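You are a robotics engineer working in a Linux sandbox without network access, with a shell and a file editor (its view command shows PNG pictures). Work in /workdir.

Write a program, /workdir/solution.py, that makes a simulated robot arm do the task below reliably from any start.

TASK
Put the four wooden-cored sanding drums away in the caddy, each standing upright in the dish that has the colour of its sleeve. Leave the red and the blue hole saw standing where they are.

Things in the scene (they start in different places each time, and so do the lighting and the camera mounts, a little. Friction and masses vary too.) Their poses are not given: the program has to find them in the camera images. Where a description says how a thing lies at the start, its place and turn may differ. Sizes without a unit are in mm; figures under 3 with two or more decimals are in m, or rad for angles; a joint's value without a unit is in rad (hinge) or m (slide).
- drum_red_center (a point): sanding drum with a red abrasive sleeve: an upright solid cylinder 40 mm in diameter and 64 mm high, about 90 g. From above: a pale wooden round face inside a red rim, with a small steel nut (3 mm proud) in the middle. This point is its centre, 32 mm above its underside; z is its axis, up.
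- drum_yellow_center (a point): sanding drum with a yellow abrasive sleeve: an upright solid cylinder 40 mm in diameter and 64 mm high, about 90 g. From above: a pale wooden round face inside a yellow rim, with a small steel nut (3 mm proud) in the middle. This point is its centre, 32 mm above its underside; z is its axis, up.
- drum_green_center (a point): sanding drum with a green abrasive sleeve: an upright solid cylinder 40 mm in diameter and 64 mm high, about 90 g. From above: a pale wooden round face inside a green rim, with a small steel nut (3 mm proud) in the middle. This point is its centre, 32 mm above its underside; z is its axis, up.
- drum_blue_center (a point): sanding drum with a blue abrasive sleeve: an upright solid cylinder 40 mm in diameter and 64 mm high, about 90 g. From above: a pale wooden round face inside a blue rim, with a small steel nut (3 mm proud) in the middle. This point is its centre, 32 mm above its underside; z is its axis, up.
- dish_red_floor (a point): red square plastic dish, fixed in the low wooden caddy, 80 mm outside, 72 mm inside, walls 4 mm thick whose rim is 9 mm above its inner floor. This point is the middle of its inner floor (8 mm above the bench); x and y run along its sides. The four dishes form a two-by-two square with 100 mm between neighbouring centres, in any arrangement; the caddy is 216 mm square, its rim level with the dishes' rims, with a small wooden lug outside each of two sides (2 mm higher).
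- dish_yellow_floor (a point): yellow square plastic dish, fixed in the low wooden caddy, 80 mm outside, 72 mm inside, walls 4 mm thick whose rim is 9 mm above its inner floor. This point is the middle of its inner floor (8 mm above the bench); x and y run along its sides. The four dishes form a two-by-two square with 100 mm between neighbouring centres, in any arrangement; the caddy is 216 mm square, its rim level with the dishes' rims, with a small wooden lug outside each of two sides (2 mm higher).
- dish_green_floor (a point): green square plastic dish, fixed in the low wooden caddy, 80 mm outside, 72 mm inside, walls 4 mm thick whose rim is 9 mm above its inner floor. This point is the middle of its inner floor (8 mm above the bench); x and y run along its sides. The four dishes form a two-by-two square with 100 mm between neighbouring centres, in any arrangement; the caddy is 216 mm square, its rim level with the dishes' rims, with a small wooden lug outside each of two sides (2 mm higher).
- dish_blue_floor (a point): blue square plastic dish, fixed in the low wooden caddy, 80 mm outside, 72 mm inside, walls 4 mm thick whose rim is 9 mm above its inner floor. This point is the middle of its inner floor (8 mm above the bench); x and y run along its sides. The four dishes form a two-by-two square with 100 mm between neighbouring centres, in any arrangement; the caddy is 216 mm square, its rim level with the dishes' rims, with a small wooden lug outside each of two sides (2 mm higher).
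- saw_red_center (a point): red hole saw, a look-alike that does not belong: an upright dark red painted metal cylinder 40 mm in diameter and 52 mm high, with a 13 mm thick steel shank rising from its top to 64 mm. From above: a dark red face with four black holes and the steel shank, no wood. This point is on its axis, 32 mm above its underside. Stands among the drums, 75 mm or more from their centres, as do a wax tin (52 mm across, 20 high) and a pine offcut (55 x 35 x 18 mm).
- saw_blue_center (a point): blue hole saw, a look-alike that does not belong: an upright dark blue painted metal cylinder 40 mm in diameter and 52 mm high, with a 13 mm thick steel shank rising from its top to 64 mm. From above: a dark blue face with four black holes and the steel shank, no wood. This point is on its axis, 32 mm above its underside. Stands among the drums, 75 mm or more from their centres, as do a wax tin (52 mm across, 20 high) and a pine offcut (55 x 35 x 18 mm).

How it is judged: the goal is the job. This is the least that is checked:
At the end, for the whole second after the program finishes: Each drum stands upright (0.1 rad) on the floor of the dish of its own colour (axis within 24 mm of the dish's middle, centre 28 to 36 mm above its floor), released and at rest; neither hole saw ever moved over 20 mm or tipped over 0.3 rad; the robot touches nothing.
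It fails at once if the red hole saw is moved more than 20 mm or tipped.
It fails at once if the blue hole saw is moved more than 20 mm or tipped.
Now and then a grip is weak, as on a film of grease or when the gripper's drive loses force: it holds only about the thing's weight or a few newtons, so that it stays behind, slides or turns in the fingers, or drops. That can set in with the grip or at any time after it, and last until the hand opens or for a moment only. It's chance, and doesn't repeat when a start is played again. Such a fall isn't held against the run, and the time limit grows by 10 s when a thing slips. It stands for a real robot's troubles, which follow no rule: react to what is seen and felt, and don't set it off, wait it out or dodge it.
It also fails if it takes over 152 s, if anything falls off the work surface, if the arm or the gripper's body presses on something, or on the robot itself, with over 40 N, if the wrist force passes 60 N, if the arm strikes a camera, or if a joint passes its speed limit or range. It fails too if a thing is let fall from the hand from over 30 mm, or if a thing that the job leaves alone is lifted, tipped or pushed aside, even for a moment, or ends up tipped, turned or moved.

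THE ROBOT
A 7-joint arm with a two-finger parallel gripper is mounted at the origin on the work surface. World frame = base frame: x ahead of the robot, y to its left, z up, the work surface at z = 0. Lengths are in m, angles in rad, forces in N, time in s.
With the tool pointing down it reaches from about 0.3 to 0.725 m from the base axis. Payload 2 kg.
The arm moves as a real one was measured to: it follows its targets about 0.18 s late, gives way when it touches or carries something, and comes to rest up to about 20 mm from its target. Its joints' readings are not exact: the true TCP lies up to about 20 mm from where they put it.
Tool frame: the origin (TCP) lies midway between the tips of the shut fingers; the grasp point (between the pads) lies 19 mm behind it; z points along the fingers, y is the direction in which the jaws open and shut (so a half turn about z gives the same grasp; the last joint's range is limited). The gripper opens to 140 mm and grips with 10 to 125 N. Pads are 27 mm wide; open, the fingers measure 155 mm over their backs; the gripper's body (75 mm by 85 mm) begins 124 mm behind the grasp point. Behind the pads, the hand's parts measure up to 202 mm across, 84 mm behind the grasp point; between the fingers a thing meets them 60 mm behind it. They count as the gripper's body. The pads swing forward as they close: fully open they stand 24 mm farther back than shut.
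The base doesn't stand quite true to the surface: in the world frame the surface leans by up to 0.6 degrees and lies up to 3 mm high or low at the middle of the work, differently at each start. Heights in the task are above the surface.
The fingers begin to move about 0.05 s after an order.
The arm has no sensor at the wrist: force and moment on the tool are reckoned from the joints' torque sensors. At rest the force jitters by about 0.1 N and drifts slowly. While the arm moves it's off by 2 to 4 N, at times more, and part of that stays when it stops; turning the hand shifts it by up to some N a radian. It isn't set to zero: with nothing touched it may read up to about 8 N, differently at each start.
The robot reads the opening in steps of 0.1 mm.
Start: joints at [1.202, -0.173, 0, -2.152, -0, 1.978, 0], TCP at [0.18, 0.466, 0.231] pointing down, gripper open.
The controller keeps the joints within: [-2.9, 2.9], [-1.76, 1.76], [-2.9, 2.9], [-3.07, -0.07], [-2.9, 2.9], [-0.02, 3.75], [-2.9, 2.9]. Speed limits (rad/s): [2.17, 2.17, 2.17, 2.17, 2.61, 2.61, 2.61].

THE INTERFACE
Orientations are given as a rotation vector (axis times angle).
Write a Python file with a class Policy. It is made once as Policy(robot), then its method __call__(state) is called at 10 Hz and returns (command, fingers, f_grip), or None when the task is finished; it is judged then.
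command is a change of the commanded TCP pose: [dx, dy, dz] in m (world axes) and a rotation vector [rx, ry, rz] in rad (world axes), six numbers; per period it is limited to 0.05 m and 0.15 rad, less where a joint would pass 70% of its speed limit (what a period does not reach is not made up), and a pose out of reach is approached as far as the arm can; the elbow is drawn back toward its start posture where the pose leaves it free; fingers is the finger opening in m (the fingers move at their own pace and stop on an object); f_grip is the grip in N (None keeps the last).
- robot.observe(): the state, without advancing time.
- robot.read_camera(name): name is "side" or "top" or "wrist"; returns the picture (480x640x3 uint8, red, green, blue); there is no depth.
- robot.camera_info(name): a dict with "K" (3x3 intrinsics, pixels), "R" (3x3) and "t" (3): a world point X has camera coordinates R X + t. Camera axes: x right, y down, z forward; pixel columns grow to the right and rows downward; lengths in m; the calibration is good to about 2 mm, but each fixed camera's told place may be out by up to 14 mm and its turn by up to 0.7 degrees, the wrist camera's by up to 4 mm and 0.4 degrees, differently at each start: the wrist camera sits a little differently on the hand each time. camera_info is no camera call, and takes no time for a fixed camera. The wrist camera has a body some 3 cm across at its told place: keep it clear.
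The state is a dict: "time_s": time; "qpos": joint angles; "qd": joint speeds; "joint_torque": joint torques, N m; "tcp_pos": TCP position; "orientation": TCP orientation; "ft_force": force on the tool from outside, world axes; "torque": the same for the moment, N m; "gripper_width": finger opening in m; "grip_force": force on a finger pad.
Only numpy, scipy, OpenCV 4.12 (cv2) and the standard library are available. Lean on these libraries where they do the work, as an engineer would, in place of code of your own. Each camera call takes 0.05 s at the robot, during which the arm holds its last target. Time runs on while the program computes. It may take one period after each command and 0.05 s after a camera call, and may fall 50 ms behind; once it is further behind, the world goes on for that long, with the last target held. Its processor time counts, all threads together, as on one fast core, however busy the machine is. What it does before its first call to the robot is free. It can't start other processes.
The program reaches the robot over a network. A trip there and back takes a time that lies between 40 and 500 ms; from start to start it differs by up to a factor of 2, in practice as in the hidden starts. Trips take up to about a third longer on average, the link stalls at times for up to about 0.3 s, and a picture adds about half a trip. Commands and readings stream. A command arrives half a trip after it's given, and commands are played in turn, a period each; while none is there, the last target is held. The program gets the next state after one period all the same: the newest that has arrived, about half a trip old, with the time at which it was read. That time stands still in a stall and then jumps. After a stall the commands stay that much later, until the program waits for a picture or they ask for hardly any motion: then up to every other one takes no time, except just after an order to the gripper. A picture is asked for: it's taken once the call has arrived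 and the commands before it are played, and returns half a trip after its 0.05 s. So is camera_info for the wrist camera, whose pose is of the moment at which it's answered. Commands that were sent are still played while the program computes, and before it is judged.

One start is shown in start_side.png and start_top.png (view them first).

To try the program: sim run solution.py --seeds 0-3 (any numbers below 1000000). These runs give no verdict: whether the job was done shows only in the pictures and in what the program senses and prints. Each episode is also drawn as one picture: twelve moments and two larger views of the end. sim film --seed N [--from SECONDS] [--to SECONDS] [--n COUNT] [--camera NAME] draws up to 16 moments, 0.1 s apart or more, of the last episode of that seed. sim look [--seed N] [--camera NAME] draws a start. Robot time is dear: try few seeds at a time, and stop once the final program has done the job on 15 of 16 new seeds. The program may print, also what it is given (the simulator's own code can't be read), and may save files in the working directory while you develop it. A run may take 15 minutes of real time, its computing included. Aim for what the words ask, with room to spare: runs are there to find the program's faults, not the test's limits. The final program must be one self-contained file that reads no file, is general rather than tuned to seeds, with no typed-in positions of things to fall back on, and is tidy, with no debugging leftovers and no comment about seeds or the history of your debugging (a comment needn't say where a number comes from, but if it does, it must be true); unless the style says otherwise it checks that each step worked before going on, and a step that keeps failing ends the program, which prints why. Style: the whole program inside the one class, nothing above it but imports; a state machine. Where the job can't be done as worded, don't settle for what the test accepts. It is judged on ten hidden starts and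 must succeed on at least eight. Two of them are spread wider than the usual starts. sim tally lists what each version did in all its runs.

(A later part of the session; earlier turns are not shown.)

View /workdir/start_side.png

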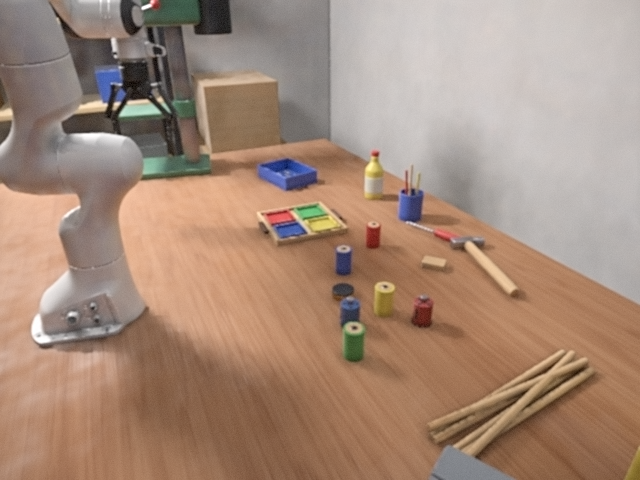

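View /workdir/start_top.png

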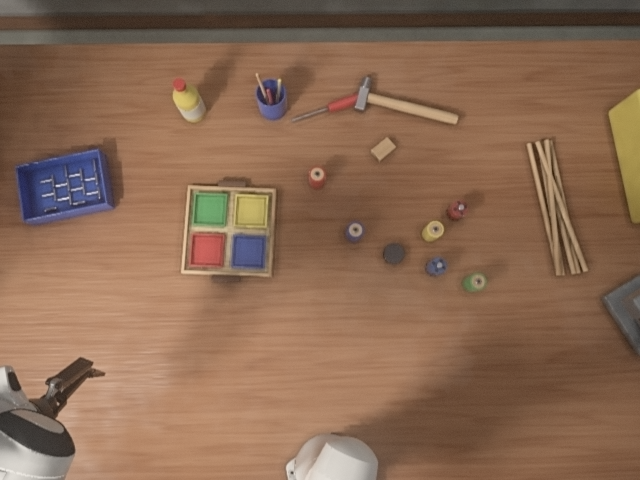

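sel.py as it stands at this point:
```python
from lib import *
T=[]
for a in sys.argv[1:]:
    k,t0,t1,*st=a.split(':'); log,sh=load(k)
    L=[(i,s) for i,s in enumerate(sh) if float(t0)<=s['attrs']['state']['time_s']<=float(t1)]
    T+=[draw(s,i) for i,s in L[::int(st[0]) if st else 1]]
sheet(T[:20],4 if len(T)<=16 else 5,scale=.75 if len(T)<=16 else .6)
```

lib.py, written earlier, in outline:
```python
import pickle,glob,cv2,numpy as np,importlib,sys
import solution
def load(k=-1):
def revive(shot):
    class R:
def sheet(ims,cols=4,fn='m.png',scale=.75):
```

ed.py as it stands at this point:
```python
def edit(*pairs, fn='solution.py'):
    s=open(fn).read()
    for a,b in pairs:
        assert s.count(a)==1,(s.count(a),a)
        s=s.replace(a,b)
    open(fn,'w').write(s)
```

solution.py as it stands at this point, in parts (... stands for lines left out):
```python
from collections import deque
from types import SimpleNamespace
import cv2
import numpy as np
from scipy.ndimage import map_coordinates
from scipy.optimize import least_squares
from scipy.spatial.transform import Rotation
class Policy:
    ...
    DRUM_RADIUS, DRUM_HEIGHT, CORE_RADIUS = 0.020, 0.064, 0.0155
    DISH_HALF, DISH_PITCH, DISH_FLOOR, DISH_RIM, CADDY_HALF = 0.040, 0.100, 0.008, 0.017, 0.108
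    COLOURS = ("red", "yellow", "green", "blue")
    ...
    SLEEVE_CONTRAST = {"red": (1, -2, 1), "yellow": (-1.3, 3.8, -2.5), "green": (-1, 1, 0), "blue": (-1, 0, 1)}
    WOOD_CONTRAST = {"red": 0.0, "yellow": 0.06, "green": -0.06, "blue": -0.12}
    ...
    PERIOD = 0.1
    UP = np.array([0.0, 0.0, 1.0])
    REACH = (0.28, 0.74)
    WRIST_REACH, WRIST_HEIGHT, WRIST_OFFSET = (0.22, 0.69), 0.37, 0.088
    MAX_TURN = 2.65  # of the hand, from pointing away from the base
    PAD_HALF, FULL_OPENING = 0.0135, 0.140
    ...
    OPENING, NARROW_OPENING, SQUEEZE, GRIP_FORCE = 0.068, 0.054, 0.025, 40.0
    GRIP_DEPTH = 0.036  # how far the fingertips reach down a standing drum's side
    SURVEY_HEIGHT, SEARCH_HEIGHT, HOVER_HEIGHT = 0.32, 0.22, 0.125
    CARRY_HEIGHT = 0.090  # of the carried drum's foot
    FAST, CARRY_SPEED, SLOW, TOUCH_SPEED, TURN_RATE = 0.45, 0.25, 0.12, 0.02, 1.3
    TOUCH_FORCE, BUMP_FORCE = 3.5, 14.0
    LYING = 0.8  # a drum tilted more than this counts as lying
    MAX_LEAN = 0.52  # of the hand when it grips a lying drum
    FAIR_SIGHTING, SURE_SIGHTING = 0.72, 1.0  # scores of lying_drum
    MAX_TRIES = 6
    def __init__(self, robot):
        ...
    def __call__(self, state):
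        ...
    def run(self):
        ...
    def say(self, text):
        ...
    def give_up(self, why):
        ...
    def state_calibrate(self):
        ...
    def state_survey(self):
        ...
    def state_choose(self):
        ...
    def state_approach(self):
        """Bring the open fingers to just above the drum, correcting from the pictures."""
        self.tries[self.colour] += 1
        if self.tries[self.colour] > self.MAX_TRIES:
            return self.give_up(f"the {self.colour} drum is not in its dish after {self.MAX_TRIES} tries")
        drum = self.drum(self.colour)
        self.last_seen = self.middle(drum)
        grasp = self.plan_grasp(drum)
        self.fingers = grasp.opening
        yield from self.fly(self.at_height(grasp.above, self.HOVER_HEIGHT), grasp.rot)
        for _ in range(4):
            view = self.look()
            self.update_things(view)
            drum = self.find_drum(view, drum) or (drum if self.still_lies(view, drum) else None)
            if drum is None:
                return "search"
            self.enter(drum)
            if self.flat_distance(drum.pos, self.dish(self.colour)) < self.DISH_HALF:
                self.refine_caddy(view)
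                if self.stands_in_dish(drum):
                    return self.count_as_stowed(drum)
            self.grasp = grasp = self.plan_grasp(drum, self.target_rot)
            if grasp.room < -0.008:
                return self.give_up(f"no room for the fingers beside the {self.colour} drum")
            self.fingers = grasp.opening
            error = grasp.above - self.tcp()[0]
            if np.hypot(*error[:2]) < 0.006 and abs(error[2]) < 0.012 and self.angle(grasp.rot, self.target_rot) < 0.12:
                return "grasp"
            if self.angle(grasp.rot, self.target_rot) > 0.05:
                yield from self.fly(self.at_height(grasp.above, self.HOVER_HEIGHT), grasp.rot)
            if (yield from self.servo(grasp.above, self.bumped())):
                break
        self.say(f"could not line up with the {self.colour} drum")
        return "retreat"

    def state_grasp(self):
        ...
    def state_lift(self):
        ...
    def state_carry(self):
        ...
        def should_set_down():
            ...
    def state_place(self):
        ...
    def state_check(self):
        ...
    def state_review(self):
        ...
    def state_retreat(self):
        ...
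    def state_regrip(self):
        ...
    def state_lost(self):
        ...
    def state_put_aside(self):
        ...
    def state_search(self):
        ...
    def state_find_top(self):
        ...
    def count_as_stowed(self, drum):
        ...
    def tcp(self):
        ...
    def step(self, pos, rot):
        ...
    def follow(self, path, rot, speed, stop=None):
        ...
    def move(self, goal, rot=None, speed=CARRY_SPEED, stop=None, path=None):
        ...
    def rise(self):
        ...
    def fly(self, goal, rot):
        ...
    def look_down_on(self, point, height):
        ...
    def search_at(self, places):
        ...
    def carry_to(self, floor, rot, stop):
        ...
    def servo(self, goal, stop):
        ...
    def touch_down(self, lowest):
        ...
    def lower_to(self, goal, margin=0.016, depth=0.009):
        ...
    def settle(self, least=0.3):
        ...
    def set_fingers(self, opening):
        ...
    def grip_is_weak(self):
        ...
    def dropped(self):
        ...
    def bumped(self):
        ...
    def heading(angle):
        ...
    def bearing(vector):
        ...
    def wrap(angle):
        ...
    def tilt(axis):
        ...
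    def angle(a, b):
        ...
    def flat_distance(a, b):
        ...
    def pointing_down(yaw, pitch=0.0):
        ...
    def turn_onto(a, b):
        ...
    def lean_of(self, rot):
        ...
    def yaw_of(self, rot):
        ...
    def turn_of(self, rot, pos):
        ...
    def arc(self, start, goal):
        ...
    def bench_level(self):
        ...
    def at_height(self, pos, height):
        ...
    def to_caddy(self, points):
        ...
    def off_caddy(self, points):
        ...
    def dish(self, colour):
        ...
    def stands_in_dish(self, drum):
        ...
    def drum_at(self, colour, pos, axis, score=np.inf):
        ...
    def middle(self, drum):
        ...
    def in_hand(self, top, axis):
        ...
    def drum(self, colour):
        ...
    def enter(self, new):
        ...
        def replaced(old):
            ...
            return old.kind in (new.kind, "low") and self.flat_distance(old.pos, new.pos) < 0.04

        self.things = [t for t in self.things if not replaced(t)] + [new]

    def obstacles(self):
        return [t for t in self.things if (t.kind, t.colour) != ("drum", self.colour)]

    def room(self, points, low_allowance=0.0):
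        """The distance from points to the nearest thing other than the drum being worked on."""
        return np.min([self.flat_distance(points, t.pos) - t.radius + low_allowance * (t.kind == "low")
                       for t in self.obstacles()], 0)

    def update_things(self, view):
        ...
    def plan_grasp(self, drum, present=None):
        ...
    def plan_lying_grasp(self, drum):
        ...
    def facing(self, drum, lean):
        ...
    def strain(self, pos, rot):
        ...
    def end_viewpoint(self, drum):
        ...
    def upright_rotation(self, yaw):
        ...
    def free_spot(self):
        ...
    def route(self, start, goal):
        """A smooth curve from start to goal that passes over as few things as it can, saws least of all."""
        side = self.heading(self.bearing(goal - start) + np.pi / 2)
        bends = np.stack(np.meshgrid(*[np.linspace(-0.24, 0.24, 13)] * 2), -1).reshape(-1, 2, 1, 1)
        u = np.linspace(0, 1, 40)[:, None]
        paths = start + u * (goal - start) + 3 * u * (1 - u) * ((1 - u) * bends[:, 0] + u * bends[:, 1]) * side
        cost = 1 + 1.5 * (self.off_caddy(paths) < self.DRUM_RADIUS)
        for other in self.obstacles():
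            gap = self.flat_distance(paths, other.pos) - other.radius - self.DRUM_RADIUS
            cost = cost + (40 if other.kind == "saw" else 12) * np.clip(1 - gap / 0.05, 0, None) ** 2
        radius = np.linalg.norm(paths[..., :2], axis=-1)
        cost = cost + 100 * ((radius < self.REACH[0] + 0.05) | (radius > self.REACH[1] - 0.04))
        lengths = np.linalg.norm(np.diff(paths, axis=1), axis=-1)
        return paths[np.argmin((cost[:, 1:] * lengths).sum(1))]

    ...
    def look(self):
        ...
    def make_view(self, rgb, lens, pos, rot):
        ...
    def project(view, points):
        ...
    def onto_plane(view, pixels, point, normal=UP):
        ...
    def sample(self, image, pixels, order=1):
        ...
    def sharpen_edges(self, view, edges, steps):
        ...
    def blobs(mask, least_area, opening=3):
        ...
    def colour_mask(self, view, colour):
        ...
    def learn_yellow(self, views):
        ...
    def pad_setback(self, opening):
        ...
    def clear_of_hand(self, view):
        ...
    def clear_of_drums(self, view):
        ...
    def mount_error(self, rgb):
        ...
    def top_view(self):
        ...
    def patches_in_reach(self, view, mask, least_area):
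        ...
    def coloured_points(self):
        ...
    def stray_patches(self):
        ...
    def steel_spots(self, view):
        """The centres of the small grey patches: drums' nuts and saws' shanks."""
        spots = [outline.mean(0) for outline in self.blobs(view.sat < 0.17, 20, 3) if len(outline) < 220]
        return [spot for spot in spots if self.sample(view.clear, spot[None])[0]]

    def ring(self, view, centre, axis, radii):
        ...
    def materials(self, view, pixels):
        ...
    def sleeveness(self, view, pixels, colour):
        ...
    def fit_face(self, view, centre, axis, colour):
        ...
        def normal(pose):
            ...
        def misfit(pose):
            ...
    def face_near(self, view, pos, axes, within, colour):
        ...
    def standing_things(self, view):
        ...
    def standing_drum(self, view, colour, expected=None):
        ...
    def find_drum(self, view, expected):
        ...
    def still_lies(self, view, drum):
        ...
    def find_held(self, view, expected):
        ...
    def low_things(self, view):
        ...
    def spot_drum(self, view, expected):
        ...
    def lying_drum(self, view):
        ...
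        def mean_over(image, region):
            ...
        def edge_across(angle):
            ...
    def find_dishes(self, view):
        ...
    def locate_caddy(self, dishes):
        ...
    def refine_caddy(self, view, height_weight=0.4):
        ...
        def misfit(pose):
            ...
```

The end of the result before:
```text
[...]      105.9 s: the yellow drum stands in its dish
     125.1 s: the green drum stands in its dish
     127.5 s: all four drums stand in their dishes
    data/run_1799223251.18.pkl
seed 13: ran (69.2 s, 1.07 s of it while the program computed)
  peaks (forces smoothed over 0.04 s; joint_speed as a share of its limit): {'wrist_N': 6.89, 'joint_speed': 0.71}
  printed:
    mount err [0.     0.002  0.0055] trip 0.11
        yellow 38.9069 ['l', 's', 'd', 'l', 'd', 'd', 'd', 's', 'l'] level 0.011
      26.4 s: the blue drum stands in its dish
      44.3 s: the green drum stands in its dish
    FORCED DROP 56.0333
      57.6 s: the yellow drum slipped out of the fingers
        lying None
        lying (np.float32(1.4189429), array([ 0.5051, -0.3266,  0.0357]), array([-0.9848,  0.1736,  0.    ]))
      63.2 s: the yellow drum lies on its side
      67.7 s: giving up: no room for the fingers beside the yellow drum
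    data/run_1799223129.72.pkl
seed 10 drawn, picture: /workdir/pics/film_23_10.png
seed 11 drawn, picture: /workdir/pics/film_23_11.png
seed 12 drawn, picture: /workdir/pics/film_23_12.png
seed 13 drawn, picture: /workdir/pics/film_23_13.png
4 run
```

```bash
cd /workdir; python3 sel.py 3129:59:70 3272:42:56; python3 - <<'E'
from lib import *
log,sh=load('3129')
p,v=revive(sh[-1]); p.update_things(v)
for t in p.things: print(t.kind,t.colour,t.pos,t.radius,getattr(t,'axis',''))
log,sh=load('3272')
import itertools
for n,g in itertools.groupby(log,lambda x:x[0]):
    g=list(g); print(n,'%.1f'%(len(g)/10),end='; ')
E
```

View /workdir/m.png

```text
low None [0.4578 0.2393 0.0307] 0.040319785475730896 
low None [ 0.7997 -0.1635  0.0307] 0.03065839223563671 
saw red [ 0.644  -0.018   0.0747] 0.02 
saw blue [ 0.4529 -0.1856  0.0751] 0.02 
drum green [0.614  0.1754 0.0814] 0.02 [-0.0113  0.0338  0.9994]
drum blue [0.5139 0.1909 0.0774] 0.02 [-0.0195  0.0059  0.9998]
low None [0.868  0.3121 0.0257] 0.02966020442545414 
drum yellow [ 0.4727 -0.3171  0.027 ] 0.02 [-0.9865  0.1638  0.0014]
drum red [ 0.4972 -0.3627  0.0748] 0.02 [0.0003 0.0333 0.9994]
low None [ 0.541  -0.4455  0.0257] 0.02680070884525776 
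calibrate 0.1; survey 6.6; choose 0.1; approach 3.2; grasp 2.2; lift 1.4; carry 3.3; place 4.4; check 1.2; choose 0.1; approach 4.8; grasp 2.9; lift 1.2; carry 4.1; search 2.1; find_top 1.9; approach 4.0; grasp 4.2; lift 1.3; put_aside 10.5; approach 5.8; grasp 2.9; lift 1.2; carry 2.4; place 4.6; check 1.3; choose 0.1; approach 5.4; grasp 2.8; lift 1.2; carry 4.7; place 4.6; check 1.1; choose 0.1; approach 5.0; grasp 2.4; lift 1.2; carry 5.8; place 3.9; check 1.1; choose 0.1; review 2.0;
```

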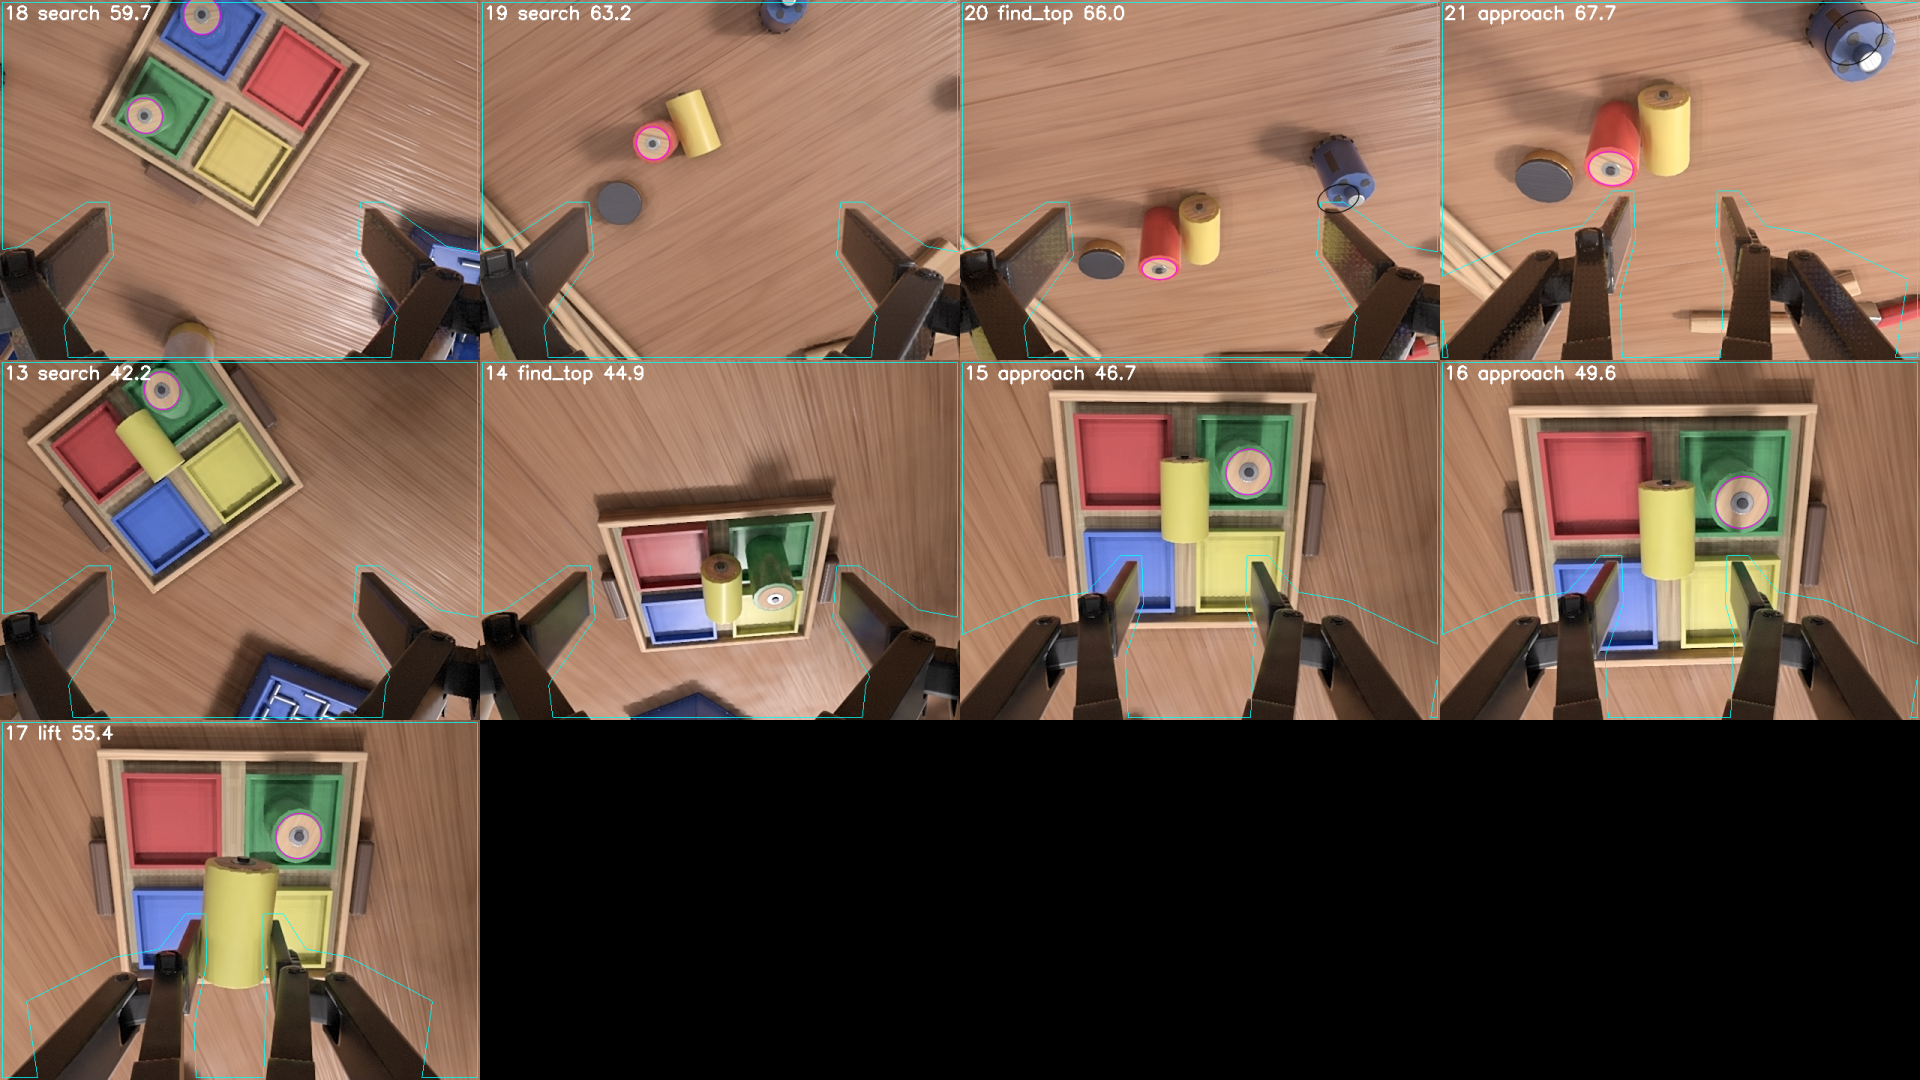

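```bash
cd /workdir; python3 - <<'E'
from ed import edit
edit(
('''            if grasp.room < -0.008:
                return self.give_up(f"no room for the fingers beside the {self.colour} drum")
''','''            if grasp.room < 0:
                blocker = min(self.obstacles(), key=lambda t: self.gap(grasp.pos, t))
                if blocker.kind == "drum" and blocker.colour not in self.stowed and self.tries[blocker.colour] == 0:
                    self.say(f"the {blocker.colour} drum is in the way and goes first")
                    self.colour = blocker.colour
                    return "approach"
                if blocker.kind != "drum" and grasp.room < -0.008:
                    return self.give_up(f"no room for the fingers beside the {self.colour} drum")
'''),
('''    def room(self, points''','''    def gap(self, points, thing):
        """The distance, seen from above, from points to a thing."""
        lying = thing.kind == "drum" and self.tilt(thing.axis) > self.LYING
        centres = [thing.pos - depth * thing.axis for depth in (0.01, 0.032, 0.054)] if lying else [thing.pos]
        return np.min([self.flat_distance(points, centre) for centre in centres], 0) - thing.radius

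    def room(self, points'''),
('''        return np.min([self.flat_distance(points, t.pos) - t.radius + low_allowance * (t.kind == "low")
                       for t in self.obstacles()], 0)''','''        return np.min([self.gap(points, t) + low_allowance * (t.kind == "low") for t in self.obstacles()], 0)'''),
("gap = self.flat_distance(paths, other.pos) - other.radius - self.DRUM_RADIUS","gap = self.gap(paths, other) - self.DRUM_RADIUS"),
('''        """The centres of the small grey patches: drums' nuts and saws' shanks."""
        spots = [outline.mean(0) for outline in self.blobs(view.sat < 0.17, 20, 3) if len(outline) < 220]
''','''        """The centres of the small grey patches, largest first: drums' nuts and saws' shanks."""
        outlines = sorted(self.blobs(view.sat < 0.17, 20, 3), key=cv2.contourArea, reverse=True)
        spots = [outline.mean(0) for outline in outlines if len(outline) < 220]
'''),
)
E
sed -n 1,560p solution.py
```

```text
from collections import deque
from types import SimpleNamespace

import cv2
import numpy as np
from scipy.ndimage import map_coordinates
from scipy.optimize import least_squares
from scipy.spatial.transform import Rotation


class Policy:
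    """Puts four sanding drums into the dishes of their colours.

    A state machine. Each state_* method is a generator that yields one motion command per
    period and returns the name of the next state (None ends the program):

        calibrate > survey > choose > approach > grasp > lift > carry > place > check > choose
        choose > review > end
        a weak grip: regrip > retreat > approach;  a drop: lost > search > approach
        a drum that has toppled: search > find_top > approach > grasp > lift > put_aside > approach

    Everything is measured with the wrist camera from close by, just before it is needed, so that
    the error of the arm's readings cancels. A drum's pose is the centre of its top face (pos) and
    the direction from its foot to its top (axis).
    """

    # The things (m).
    DRUM_RADIUS, DRUM_HEIGHT, CORE_RADIUS = 0.020, 0.064, 0.0155
    DISH_HALF, DISH_PITCH, DISH_FLOOR, DISH_RIM, CADDY_HALF = 0.040, 0.100, 0.008, 0.017, 0.108
    COLOURS = ("red", "yellow", "green", "blue")
    # Weights of red, green and blue that set each sleeve off from wood, and what wood scores with them.
    SLEEVE_CONTRAST = {"red": (1, -2, 1), "yellow": (-1.3, 3.8, -2.5), "green": (-1, 1, 0), "blue": (-1, 0, 1)}
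    WOOD_CONTRAST = {"red": 0.0, "yellow": 0.06, "green": -0.06, "blue": -0.12}

    # The robot.
    PERIOD = 0.1
    UP = np.array([0.0, 0.0, 1.0])
    REACH = (0.28, 0.74)
    WRIST_REACH, WRIST_HEIGHT, WRIST_OFFSET = (0.22, 0.69), 0.37, 0.088
    MAX_TURN = 2.65  # of the hand, from pointing away from the base
    PAD_HALF, FULL_OPENING = 0.0135, 0.140

    # The way of working.
    OPENING, NARROW_OPENING, SQUEEZE, GRIP_FORCE = 0.068, 0.054, 0.025, 40.0
    GRIP_DEPTH = 0.036  # how far the fingertips reach down a standing drum's side
    SURVEY_HEIGHT, SEARCH_HEIGHT, HOVER_HEIGHT = 0.32, 0.22, 0.125
    CARRY_HEIGHT = 0.090  # of the carried drum's foot
    FAST, CARRY_SPEED, SLOW, TOUCH_SPEED, TURN_RATE = 0.45, 0.25, 0.12, 0.02, 1.3
    TOUCH_FORCE, BUMP_FORCE = 3.5, 14.0
    LYING = 0.8  # a drum tilted more than this counts as lying
    MAX_LEAN = 0.52  # of the hand when it grips a lying drum
    FAIR_SIGHTING, SURE_SIGHTING = 0.72, 1.0  # scores of lying_drum
    MAX_TRIES = 6

    def __init__(self, robot):
        self.robot = robot
        self.state = None
        self.target_pos = self.target_rot = None  # the pose commanded so far
        self.fingers = self.FULL_OPENING
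        self.trip = 0.0
        self.lens = self.mount_pos = self.mount_rot = None
        # Hue ranges in degrees; the border between wood and yellow is set anew from the yellow dish.
        self.hues = {"red": (-25, 12), "wood": (22, 39), "yellow": (39, 70), "green": (70, 170), "blue": (195, 275)}
        self.stops = None  # bearings of the survey's views
        self.caddy = None
        self.things = []
        self.stowed = {}  # where in the caddy each finished drum stands
        self.tries = dict.fromkeys(self.COLOURS, 0)
        self.colour = None  # of the drum being worked on
        self.grasp = None  # how it is to be gripped
        self.held = None  # its pose in the tool frame
        self.rest = None  # where the TCP is when it rests on the bench
        self.last_seen = None  # where to look for it first
        self.least_score = self.FAIR_SIGHTING  # that a sighting of it must have
        self.machine = self.run()

    def __call__(self, state):
        self.state = state
        command = next(self.machine, None)
        return None if command is None else (command, self.fingers, self.GRIP_FORCE)

    def run(self):
        name = "calibrate"
        while name is not None:
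            name = yield from getattr(self, "state_" + name)()

    def say(self, text):
        print(f"{self.state['time_s']:6.1f} s: {text}")

    def give_up(self, why):
        self.say("giving up: " + why)

    # ------------------------------------------------------------------ states

    def state_calibrate(self):
        """Find where the wrist camera really sits on the hand."""
        self.target_pos, self.target_rot = self.tcp()
        info = self.robot.camera_info("wrist")
        rot = np.array(info["R"]).T
        self.lens = np.array(info["K"])
        self.mount_pos = self.target_rot.inv().apply(-rot @ np.array(info["t"]) - self.target_pos)
        self.mount_rot = self.target_rot.inv().as_matrix() @ rot
        view = self.look()
        self.mount_pos = self.mount_pos + self.mount_error(view.rgb)
        yield np.zeros(6)
        return "survey"

    def state_survey(self):
        """Sweep the wrist camera over the part of the bench where the top camera sees colour."""
        points = self.coloured_points()
        if len(points) == 0:
            return self.give_up("the top camera shows nothing coloured within reach")
        bearings = self.bearing(points.T)
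        first, last = bearings.max() - 0.2, bearings.min() + 0.15
        near = np.clip(np.hypot(*points.T[:2]).min() + 0.12, 0.42, 0.55)
        self.stops = np.linspace(first, last, int(np.ceil(abs(first - last) / 0.45)) + 1)
        wider = np.linspace(last - 0.25, first + 0.25, len(self.stops) + 1)
        views = []
        for sweep, radius in ((self.stops, near), (wider, near + 0.06)):
            for bearing in sweep:
                yield from self.fly(self.at_height(radius * self.heading(bearing), self.SURVEY_HEIGHT),
                                    self.pointing_down(bearing))
                views.append(self.look())
            self.learn_yellow(views)
            dishes = {}
            for view in views:
                for colour, dish in self.find_dishes(view).items():
                    if colour not in dishes or dish.offset < dishes[colour].offset:
                        dishes[colour] = dish
            missing = [f"{c} dish" for c in self.COLOURS if c not in dishes]
            if missing:
                continue
            if not self.locate_caddy(dishes):
                return self.give_up("the dishes do not form a square")
            for view in views:
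                self.update_things(view)
            missing = [f"{c} drum" for c in self.COLOURS if self.drum(c) is None]
            if not missing:
                return "choose"
        return self.give_up("could not find the " + ", ".join(missing))

    def state_choose(self):
        """Take the waiting drum nearest to the caddy, which clears the way for the others."""
        yield np.zeros(6)
        waiting = [self.drum(c) for c in self.COLOURS if c not in self.stowed]
        if not waiting:
            return "review"
        self.colour = min(waiting, key=lambda d: self.flat_distance(d.pos, self.caddy.pos)).colour
        return "approach"

    def state_approach(self):
        """Bring the open fingers to just above the drum, correcting from the pictures."""
        self.tries[self.colour] += 1
        if self.tries[self.colour] > self.MAX_TRIES:
            return self.give_up(f"the {self.colour} drum is not in its dish after {self.MAX_TRIES} tries")
        drum = self.drum(self.colour)
        self.last_seen = self.middle(drum)
        grasp = self.plan_grasp(drum)
        self.fingers = grasp.opening
        yield from self.fly(self.at_height(grasp.above, self.HOVER_HEIGHT), grasp.rot)
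        for _ in range(4):
            view = self.look()
            self.update_things(view)
            drum = self.find_drum(view, drum) or (drum if self.still_lies(view, drum) else None)
            if drum is None:
                return "search"
            self.enter(drum)
            if self.flat_distance(drum.pos, self.dish(self.colour)) < self.DISH_HALF:
                self.refine_caddy(view)
                if self.stands_in_dish(drum):
                    return self.count_as_stowed(drum)
            self.grasp = grasp = self.plan_grasp(drum, self.target_rot)
            if grasp.room < 0:
                blocker = min(self.obstacles(), key=lambda t: self.gap(grasp.pos, t))
                if blocker.kind == "drum" and blocker.colour not in self.stowed and self.tries[blocker.colour] == 0:
                    self.say(f"the {blocker.colour} drum is in the way and goes first")
                    self.colour = blocker.colour
                    return "approach"
                if blocker.kind != "drum" and grasp.room < -0.008:
                    return self.give_up(f"no room for the fingers beside the {self.colour} drum")
            self.fingers = grasp.opening
            error = grasp.above - self.tcp()[0]
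            if np.hypot(*error[:2]) < 0.006 and abs(error[2]) < 0.012 and self.angle(grasp.rot, self.target_rot) < 0.12:
                return "grasp"
            if self.angle(grasp.rot, self.target_rot) > 0.05:
                yield from self.fly(self.at_height(grasp.above, self.HOVER_HEIGHT), grasp.rot)
            if (yield from self.servo(grasp.above, self.bumped())):
                break
        self.say(f"could not line up with the {self.colour} drum")
        return "retreat"

    def state_grasp(self):
        """Lower the fingers around the drum, close them and check the opening and the force."""
        drum = self.drum(self.colour)
        goal = self.grasp.pos
        lying = self.tilt(drum.axis) > self.LYING
        bumped = yield from self.servo(goal + 0.012 * lying * self.UP, self.bumped())
        if bumped:
            self.say(f"bumped into something at the {self.colour} drum")
            return "retreat"
        if lying:
            yield from self.touch_down(goal[2])
        yield from self.set_fingers(self.SQUEEZE)
        if abs(self.state["gripper_width"] - 2 * self.DRUM_RADIUS) > 0.005 or self.grip_is_weak():
            self.say(f"no firm grip on the {self.colour} drum")
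            return "retreat"
        pos, rot = self.tcp()
        self.held = self.in_hand(rot.inv().apply(drum.pos - pos), rot.inv().apply(drum.axis))
        return "lift"

    def state_lift(self):
        """Lift the drum above everything on the bench and see that it came along."""
        gripped, self.rest = self.held, self.tcp()[0]
        yield from self.move(self.at_height(self.target_pos, self.HOVER_HEIGHT), stop=self.grip_is_weak)
        if self.grip_is_weak():
            return "regrip"
        yield from self.rise()
        self.held = self.find_held(self.look(), gripped)
        if self.dropped():
            return "lost"
        if self.held is None and gripped.tilt > self.LYING and np.isinf(self.drum(self.colour).score):
            self.held = gripped  # its face, now seen edge-on, was measured before the grip
        if self.held is None or self.held.tilt > 0.35:
            return "put_aside"
        slid = self.held.top[2] - gripped.top[2]
        if slid > 0.012:
            self.rest = self.rest + slid * self.UP
            return "regrip"
        return "carry"

    def state_carry(self):
        """Take the drum to above its dish, unless the grip weakens where the bench below is free."""
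        def should_set_down():
            return self.grip_is_weak() and self.room(self.target_pos) > 0.055 and self.off_caddy(self.target_pos) > 0.045

        dish = self.dish(self.colour)
        rot = self.upright_rotation(self.bearing(dish) + np.clip(self.turn_of(self.target_rot, dish), -1.2, 1.2))
        for _ in range(3):
            yield from self.carry_to(dish, rot, lambda: self.dropped() or should_set_down())
            if self.dropped():
                return "lost"
            if should_set_down():
                spot = self.at_height(self.target_pos, 0.0)
                self.rest = spot - self.target_rot.apply(self.held.foot)
                self.enter(self.drum_at(self.colour, spot + self.DRUM_HEIGHT * self.UP, self.UP))
                return "regrip"
            if self.flat_distance(self.target_pos + rot.apply(self.held.foot), dish) < 0.01:
                return "place"
        return "put_aside"

    def state_place(self):
        """Measure drum and dish in one picture, then lower the drum until it touches the floor."""
        view = self.look()
        self.held = None if self.dropped() else self.find_held(view, self.held)
        if self.dropped():
            return "lost"
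        if self.held is None or self.held.tilt > 0.45:
            return "put_aside"
        self.refine_caddy(view)
        rot = self.upright_rotation(self.yaw_of(self.target_rot))
        if self.angle(rot, self.target_rot) > 0.05:
            yield from self.move(self.at_height(self.dish(self.colour), self.CARRY_HEIGHT) - rot.apply(self.held.foot), rot)
        yield from self.lower_to(self.dish(self.colour) - self.tcp()[1].apply(self.held.foot))
        if self.dropped():
            return "lost"
        yield from self.set_fingers(self.OPENING)
        return "check"

    def state_check(self):
        """Rise and see that the drum stands upright in its dish."""
        self.last_seen = self.dish(self.colour)
        yield from self.rise()
        view = self.look()
        self.update_things(view)
        self.refine_caddy(view)
        drum = self.standing_drum(view, self.colour, self.last_seen)
        if drum is None or not self.stands_in_dish(drum):
            self.say(f"the {self.colour} drum does not stand properly in its dish")
            return "search"
        return self.count_as_stowed(drum)

    def state_review(self):
        """Look at the whole caddy once more: a later drum may have knocked an earlier one."""
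        self.fingers = self.FULL_OPENING
        view = yield from self.look_down_on(self.caddy.pos, self.SEARCH_HEIGHT)
        self.refine_caddy(view)
        for colour in self.COLOURS:
            drum = self.standing_drum(view, colour, self.dish(colour))
            unmoved = drum is not None and self.flat_distance(self.to_caddy(drum.pos), self.stowed[colour]) < 0.006
            if not unmoved and (drum is None or not self.stands_in_dish(drum)):
                self.say(f"the {colour} drum no longer stands as it did")
                del self.stowed[colour]
                self.colour, self.last_seen = colour, self.dish(colour)
                return "search"
        self.say("all four drums stand in their dishes")
        return None

    def state_retreat(self):
        """Let go of whatever stands between the fingers and start over."""
        yield from self.set_fingers(self.grasp.opening)
        yield from self.rise()
        return "approach"

    def state_regrip(self):
        """The drum is not held firmly: set it down where it is, to be gripped anew."""
        if not self.dropped():
            self.say(f"the {self.colour} drum is not held firmly; setting it down")
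            yield from self.lower_to(self.rest, depth=0.005)
        return "lost" if self.dropped() else "retreat"

    def state_lost(self):
        self.say(f"the {self.colour} drum slipped out of the fingers")
        self.last_seen = self.tcp()[0]
        yield from self.rise()
        return "search"

    def state_put_aside(self):
        """Stand a drum that is held crosswise on a free part of the bench, to be gripped anew from above.

        If it is not known how it is held, it is set down as it is.
        """
        self.say(f"the {self.colour} drum is not upright in the hand; setting it on the bench")
        known = self.held is not None
        if not known:
            self.held = self.in_hand([0, 0, -0.01], [0, 0, -1])
        spot, rot = self.free_spot()
        yield from self.carry_to(spot, rot, self.dropped)
        if not self.dropped():
            yield from self.lower_to(spot - self.tcp()[1].apply(self.held.foot), 0.02, 0.012 if known else 0.048)
        if self.dropped():
            return "lost"
        yield from self.set_fingers(self.OPENING + 0.01)
        yield from self.rise()
        self.last_seen = spot
        self.enter(self.drum_at(self.colour, spot + self.DRUM_HEIGHT * self.UP, self.UP))
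        return "approach" if known else "search"

    def state_search(self):
        """Find the drum again, standing or lying: where it was last, or else where the top camera sees its colour."""
        self.fingers = self.FULL_OPENING
        drum = yield from self.search_at([self.last_seen])
        for bearing in (None, self.stops[0] + 0.6, self.stops[-1] - 0.2):
            if drum is not None:
                break
            if bearing is not None:  # the arm may be hiding it
                yield from self.fly(self.at_height(0.45 * self.heading(bearing), self.SURVEY_HEIGHT), self.pointing_down(bearing))
            drum = yield from self.search_at(self.stray_patches())
        if drum is None:
            drum = yield from self.search_at([self.dish(self.colour)])
        if drum is None:
            return self.give_up(f"cannot find the {self.colour} drum within reach")
        if not self.REACH[0] < np.hypot(*self.middle(drum)[:2]) < self.REACH[1] + 0.02:
            return self.give_up(f"the {self.colour} drum has rolled out of reach")
        self.enter(drum)
        return "find_top" if self.tilt(drum.axis) > self.LYING else "approach"

    def state_find_top(self):
        """Look slantwise at the ends of a lying drum to find the one with the wooden face."""
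        self.say(f"the {self.colour} drum lies on its side")
        rough = self.drum(self.colour)
        self.last_seen = self.middle(rough)
        self.fingers = self.FULL_OPENING
        ends = []
        for axis in (rough.axis, -rough.axis):
            guess = self.drum_at(self.colour, self.last_seen + self.DRUM_HEIGHT / 2 * axis, axis, rough.score)
            yield from self.fly(*self.end_viewpoint(guess))
            view = self.look()
            drum = self.find_drum(view, guess)
            if drum is not None:
                self.enter(drum)
                return "approach"
            ends.append((self.sleeveness(view, self.ring(view, guess.pos, axis, [0.004, 0.008]), self.colour).mean(), guess))
        if rough.score > self.SURE_SIGHTING:  # take the end less like the sleeve; it is checked once in the hand
            self.enter(min(ends, key=lambda end: end[0])[1])
            return "approach"
        if self.least_score >= self.SURE_SIGHTING:
            return self.give_up(f"cannot make out the {self.colour} drum")
        self.least_score = self.SURE_SIGHTING
        return "search"

    def count_as_stowed(self, drum):
        self.say(f"the {self.colour} drum stands in its dish")
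        self.stowed[self.colour] = self.to_caddy(drum.pos)
        self.least_score = self.FAIR_SIGHTING
        return "choose"

    # ------------------------------------------------------------------ motion

    def tcp(self):
        return np.array(self.state["tcp_pos"], float), Rotation.from_rotvec(self.state["orientation"])

    def step(self, pos, rot):
        """The command that takes the target to this pose."""
        command = np.r_[pos - self.target_pos, (rot * self.target_rot.inv()).as_rotvec()]
        self.target_pos, self.target_rot = np.array(pos), rot
        return command

    def follow(self, path, rot, speed, stop=None):
        """Glide along a polyline while turning to rot, and come to rest; stop() may cut it short.

        Yaw and lean are blended separately, so the last joint never turns through its limit.
        """
        first, last = (np.r_[self.lean_of(r).as_rotvec(), self.bearing(p) + self.turn_of(r, p)]
                       for r, p in ((self.target_rot, path[0]), (rot, path[-1])))
        along = np.r_[0, np.cumsum(np.linalg.norm(np.diff(path, axis=0), axis=1))]
        turn = np.linalg.norm(last - first) + 0.6 * np.linalg.norm(last[:3] - first[:3])
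        duration = max(1.5 * along[-1] / speed, np.sqrt(6 * along[-1] / 1.5), 1.5 * turn / self.TURN_RATE, self.PERIOD)
        for u in np.linspace(0, 1, int(np.ceil(duration / self.PERIOD)) + 1)[1:]:
            if stop and stop():
                break
            share = u * u * (3 - 2 * u)
            pos = np.array([np.interp(share * along[-1], along, path[:, i]) for i in range(3)])
            blend = first + share * (last - first)
            yield self.step(pos, Rotation.from_rotvec(blend[:3]) * self.pointing_down(blend[3]))
        yield from self.settle()

    def move(self, goal, rot=None, speed=CARRY_SPEED, stop=None, path=None):
        """Go to a pose; once more if the controller cut the commands short."""
        rot = self.target_rot if rot is None else rot
        for _ in range(2):
            yield from self.follow(np.array([self.target_pos, goal]) if path is None else path, rot, speed, stop)
            pos, turned = self.tcp()
            if (stop and stop()) or (np.linalg.norm(pos - goal) < 0.03 and self.angle(turned, rot) < 0.08):
                return
            self.target_pos, self.target_rot, path = pos, turned, None

    def rise(self):
        """Go straight up until the fingers are above everything on the bench."""
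        if self.target_pos[2] < self.bench_level() + self.HOVER_HEIGHT - 0.015:
            yield from self.move(self.at_height(self.target_pos, self.HOVER_HEIGHT))

    def fly(self, goal, rot):
        """Move the empty hand over the things."""
        yield from self.rise()
        if np.linalg.norm(goal - self.target_pos) > 0.004 or self.angle(rot, self.target_rot) > 0.02:
            yield from self.move(goal, rot, self.FAST, path=self.arc(self.target_pos, goal))

    def look_down_on(self, point, height):
        """Take the wrist camera to straight above a point, as far as the arm reaches, and return its view."""
        bearing = self.bearing(point)
        radius = np.clip(np.hypot(*point[:2]) + 0.05, self.REACH[0] + 0.05, self.REACH[1] - 0.06)
        yield from self.fly(self.at_height(radius * self.heading(bearing), height), self.pointing_down(bearing))
        view = self.look()
        self.update_things(view)
        return view

    def search_at(self, places):
        """Look down on one place after another until the drum being worked on is seen; return it, or None."""
        for place in places:
            view = yield from self.look_down_on(place, self.SEARCH_HEIGHT)
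            drum = self.spot_drum(view, place)
            if drum is not None and self.flat_distance(self.middle(drum), view.pos) > 0.13:
                view = yield from self.look_down_on(self.middle(drum), self.SEARCH_HEIGHT)
                drum = self.spot_drum(view, self.middle(drum))
            if drum is not None and drum.score > self.least_score:
                return drum
        return None

    def carry_to(self, floor, rot, stop):
        """Take the held drum to above a point."""
        goal = self.at_height(floor, self.CARRY_HEIGHT) - rot.apply(self.held.foot)
        yield from self.move(goal, rot, self.CARRY_SPEED, stop, self.route(self.target_pos, goal))

    def servo(self, goal, stop):
        """Bring the measured TCP to goal, sideways first. True if stop() cut it short.

        The arm sticks some millimetres off its target, so the error is fed back; the steps that
        are still on their way are counted as made, which keeps the delayed loop from swinging.
        """
        pending = deque(maxlen=int(round((self.trip + 0.3) / self.PERIOD)))
        deadline = self.state["time_s"] + 2.5 + 2 * self.trip + np.linalg.norm(goal - self.tcp()[0]) / self.SLOW
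        before = -1.0
        while self.state["time_s"] < deadline:
            if stop():
                yield self.step(self.target_pos - sum(pending), self.target_rot)
                yield from self.settle()
                return True
            if self.state["time_s"] == before:
                yield np.zeros(6)
                continue
            before = self.state["time_s"]
            error = goal - self.tcp()[0]
            if np.hypot(*error[:2]) < 0.003 and abs(error[2]) < 0.004:
                break
            error = error - sum(pending)
            limit = self.SLOW * self.PERIOD
            change = np.clip(0.45 * error, -limit, limit)
            change[2] *= np.clip(1.5 - np.hypot(*error[:2]) / 0.01, 0, 1)
            pending.append(change)
            yield self.step(self.target_pos + change, self.target_rot)
        yield from self.settle(0.0)
        return False

    def touch_down(self, lowest):
        """Creep down until contact is felt or the TCP is at a height; then take the load off."""
        free = self.state["ft_force"][2]
        floor = self.target_pos[2] + lowest - self.tcp()[0][2]
        before = -1.0
        while self.target_pos[2] > floor and not self.dropped():
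            if self.state["ft_force"][2] - free > self.TOUCH_FORCE:
                yield self.step(self.target_pos + self.TOUCH_SPEED * (self.trip + 0.15) * self.UP, self.target_rot)
                break
            fresh, before = self.state["time_s"] > before, self.state["time_s"]
            yield self.step(self.target_pos - fresh * self.TOUCH_SPEED * self.PERIOD * self.UP, self.target_rot)
        yield from self.settle(0.1)

    def lower_to(self, goal, margin=0.016, depth=0.009):
        """Lower the held drum until the TCP is at goal, feeling for contact from margin above to depth below."""
        bumped = self.bumped()
        start = goal + np.clip(self.tcp()[0][2] - goal[2], 0, margin) * self.UP
        if not (yield from self.servo(start, lambda: bumped() or self.dropped())):
            yield from self.touch_down(goal[2] - depth)

    def settle(self, least=0.3):
        """Hold the target until the commands have been played and the hand is at rest."""
        start = self.state["time_s"]
        while True:
            then, (pos, rot) = self.state["time_s"], self.tcp()
            yield np.zeros(6)
            now = self.state["time_s"]
            moved = np.linalg.norm(self.tcp()[0] - pos) + 0.15 * self.angle(self.tcp()[1], rot)
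            waited = now - start - self.trip
            if waited > 2.0 or (waited > least and moved < 0.012 * (now - then)):
                return

    def set_fingers(self, opening):
        """Order an opening and wait until the fingers have reached it or grip something."""
        self.fingers = opening
        start = self.state["time_s"]
        while self.state["time_s"] < start + self.trip + 1.2:
            yield np.zeros(6)
            if abs(self.state["gripper_width"] - opening) < 0.002:
                return
            if opening == self.SQUEEZE and not self.grip_is_weak():
                yield from self.settle(0.0)
                return

    def grip_is_weak(self):
        return self.state["grip_force"] < 0.5 * self.GRIP_FORCE

    def dropped(self):
        return self.state["gripper_width"] < self.SQUEEZE + 0.003

    def bumped(self):
        """A test for a force well beyond the present one."""
        free = np.array(self.state["ft_force"])
        return lambda: np.linalg.norm(self.state["ft_force"] - free) > self.BUMP_FORCE

    # ------------------------------------------------------------------ geometry

    @staticmethod
    def heading(angle):
        return np.stack([np.cos(angle), np.sin(angle), np.zeros_like(angle)], -1)

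    @staticmethod
    def bearing(vector):
        return np.arctan2(vector[1], vector[0])

    @staticmethod
    def wrap(angle):
```

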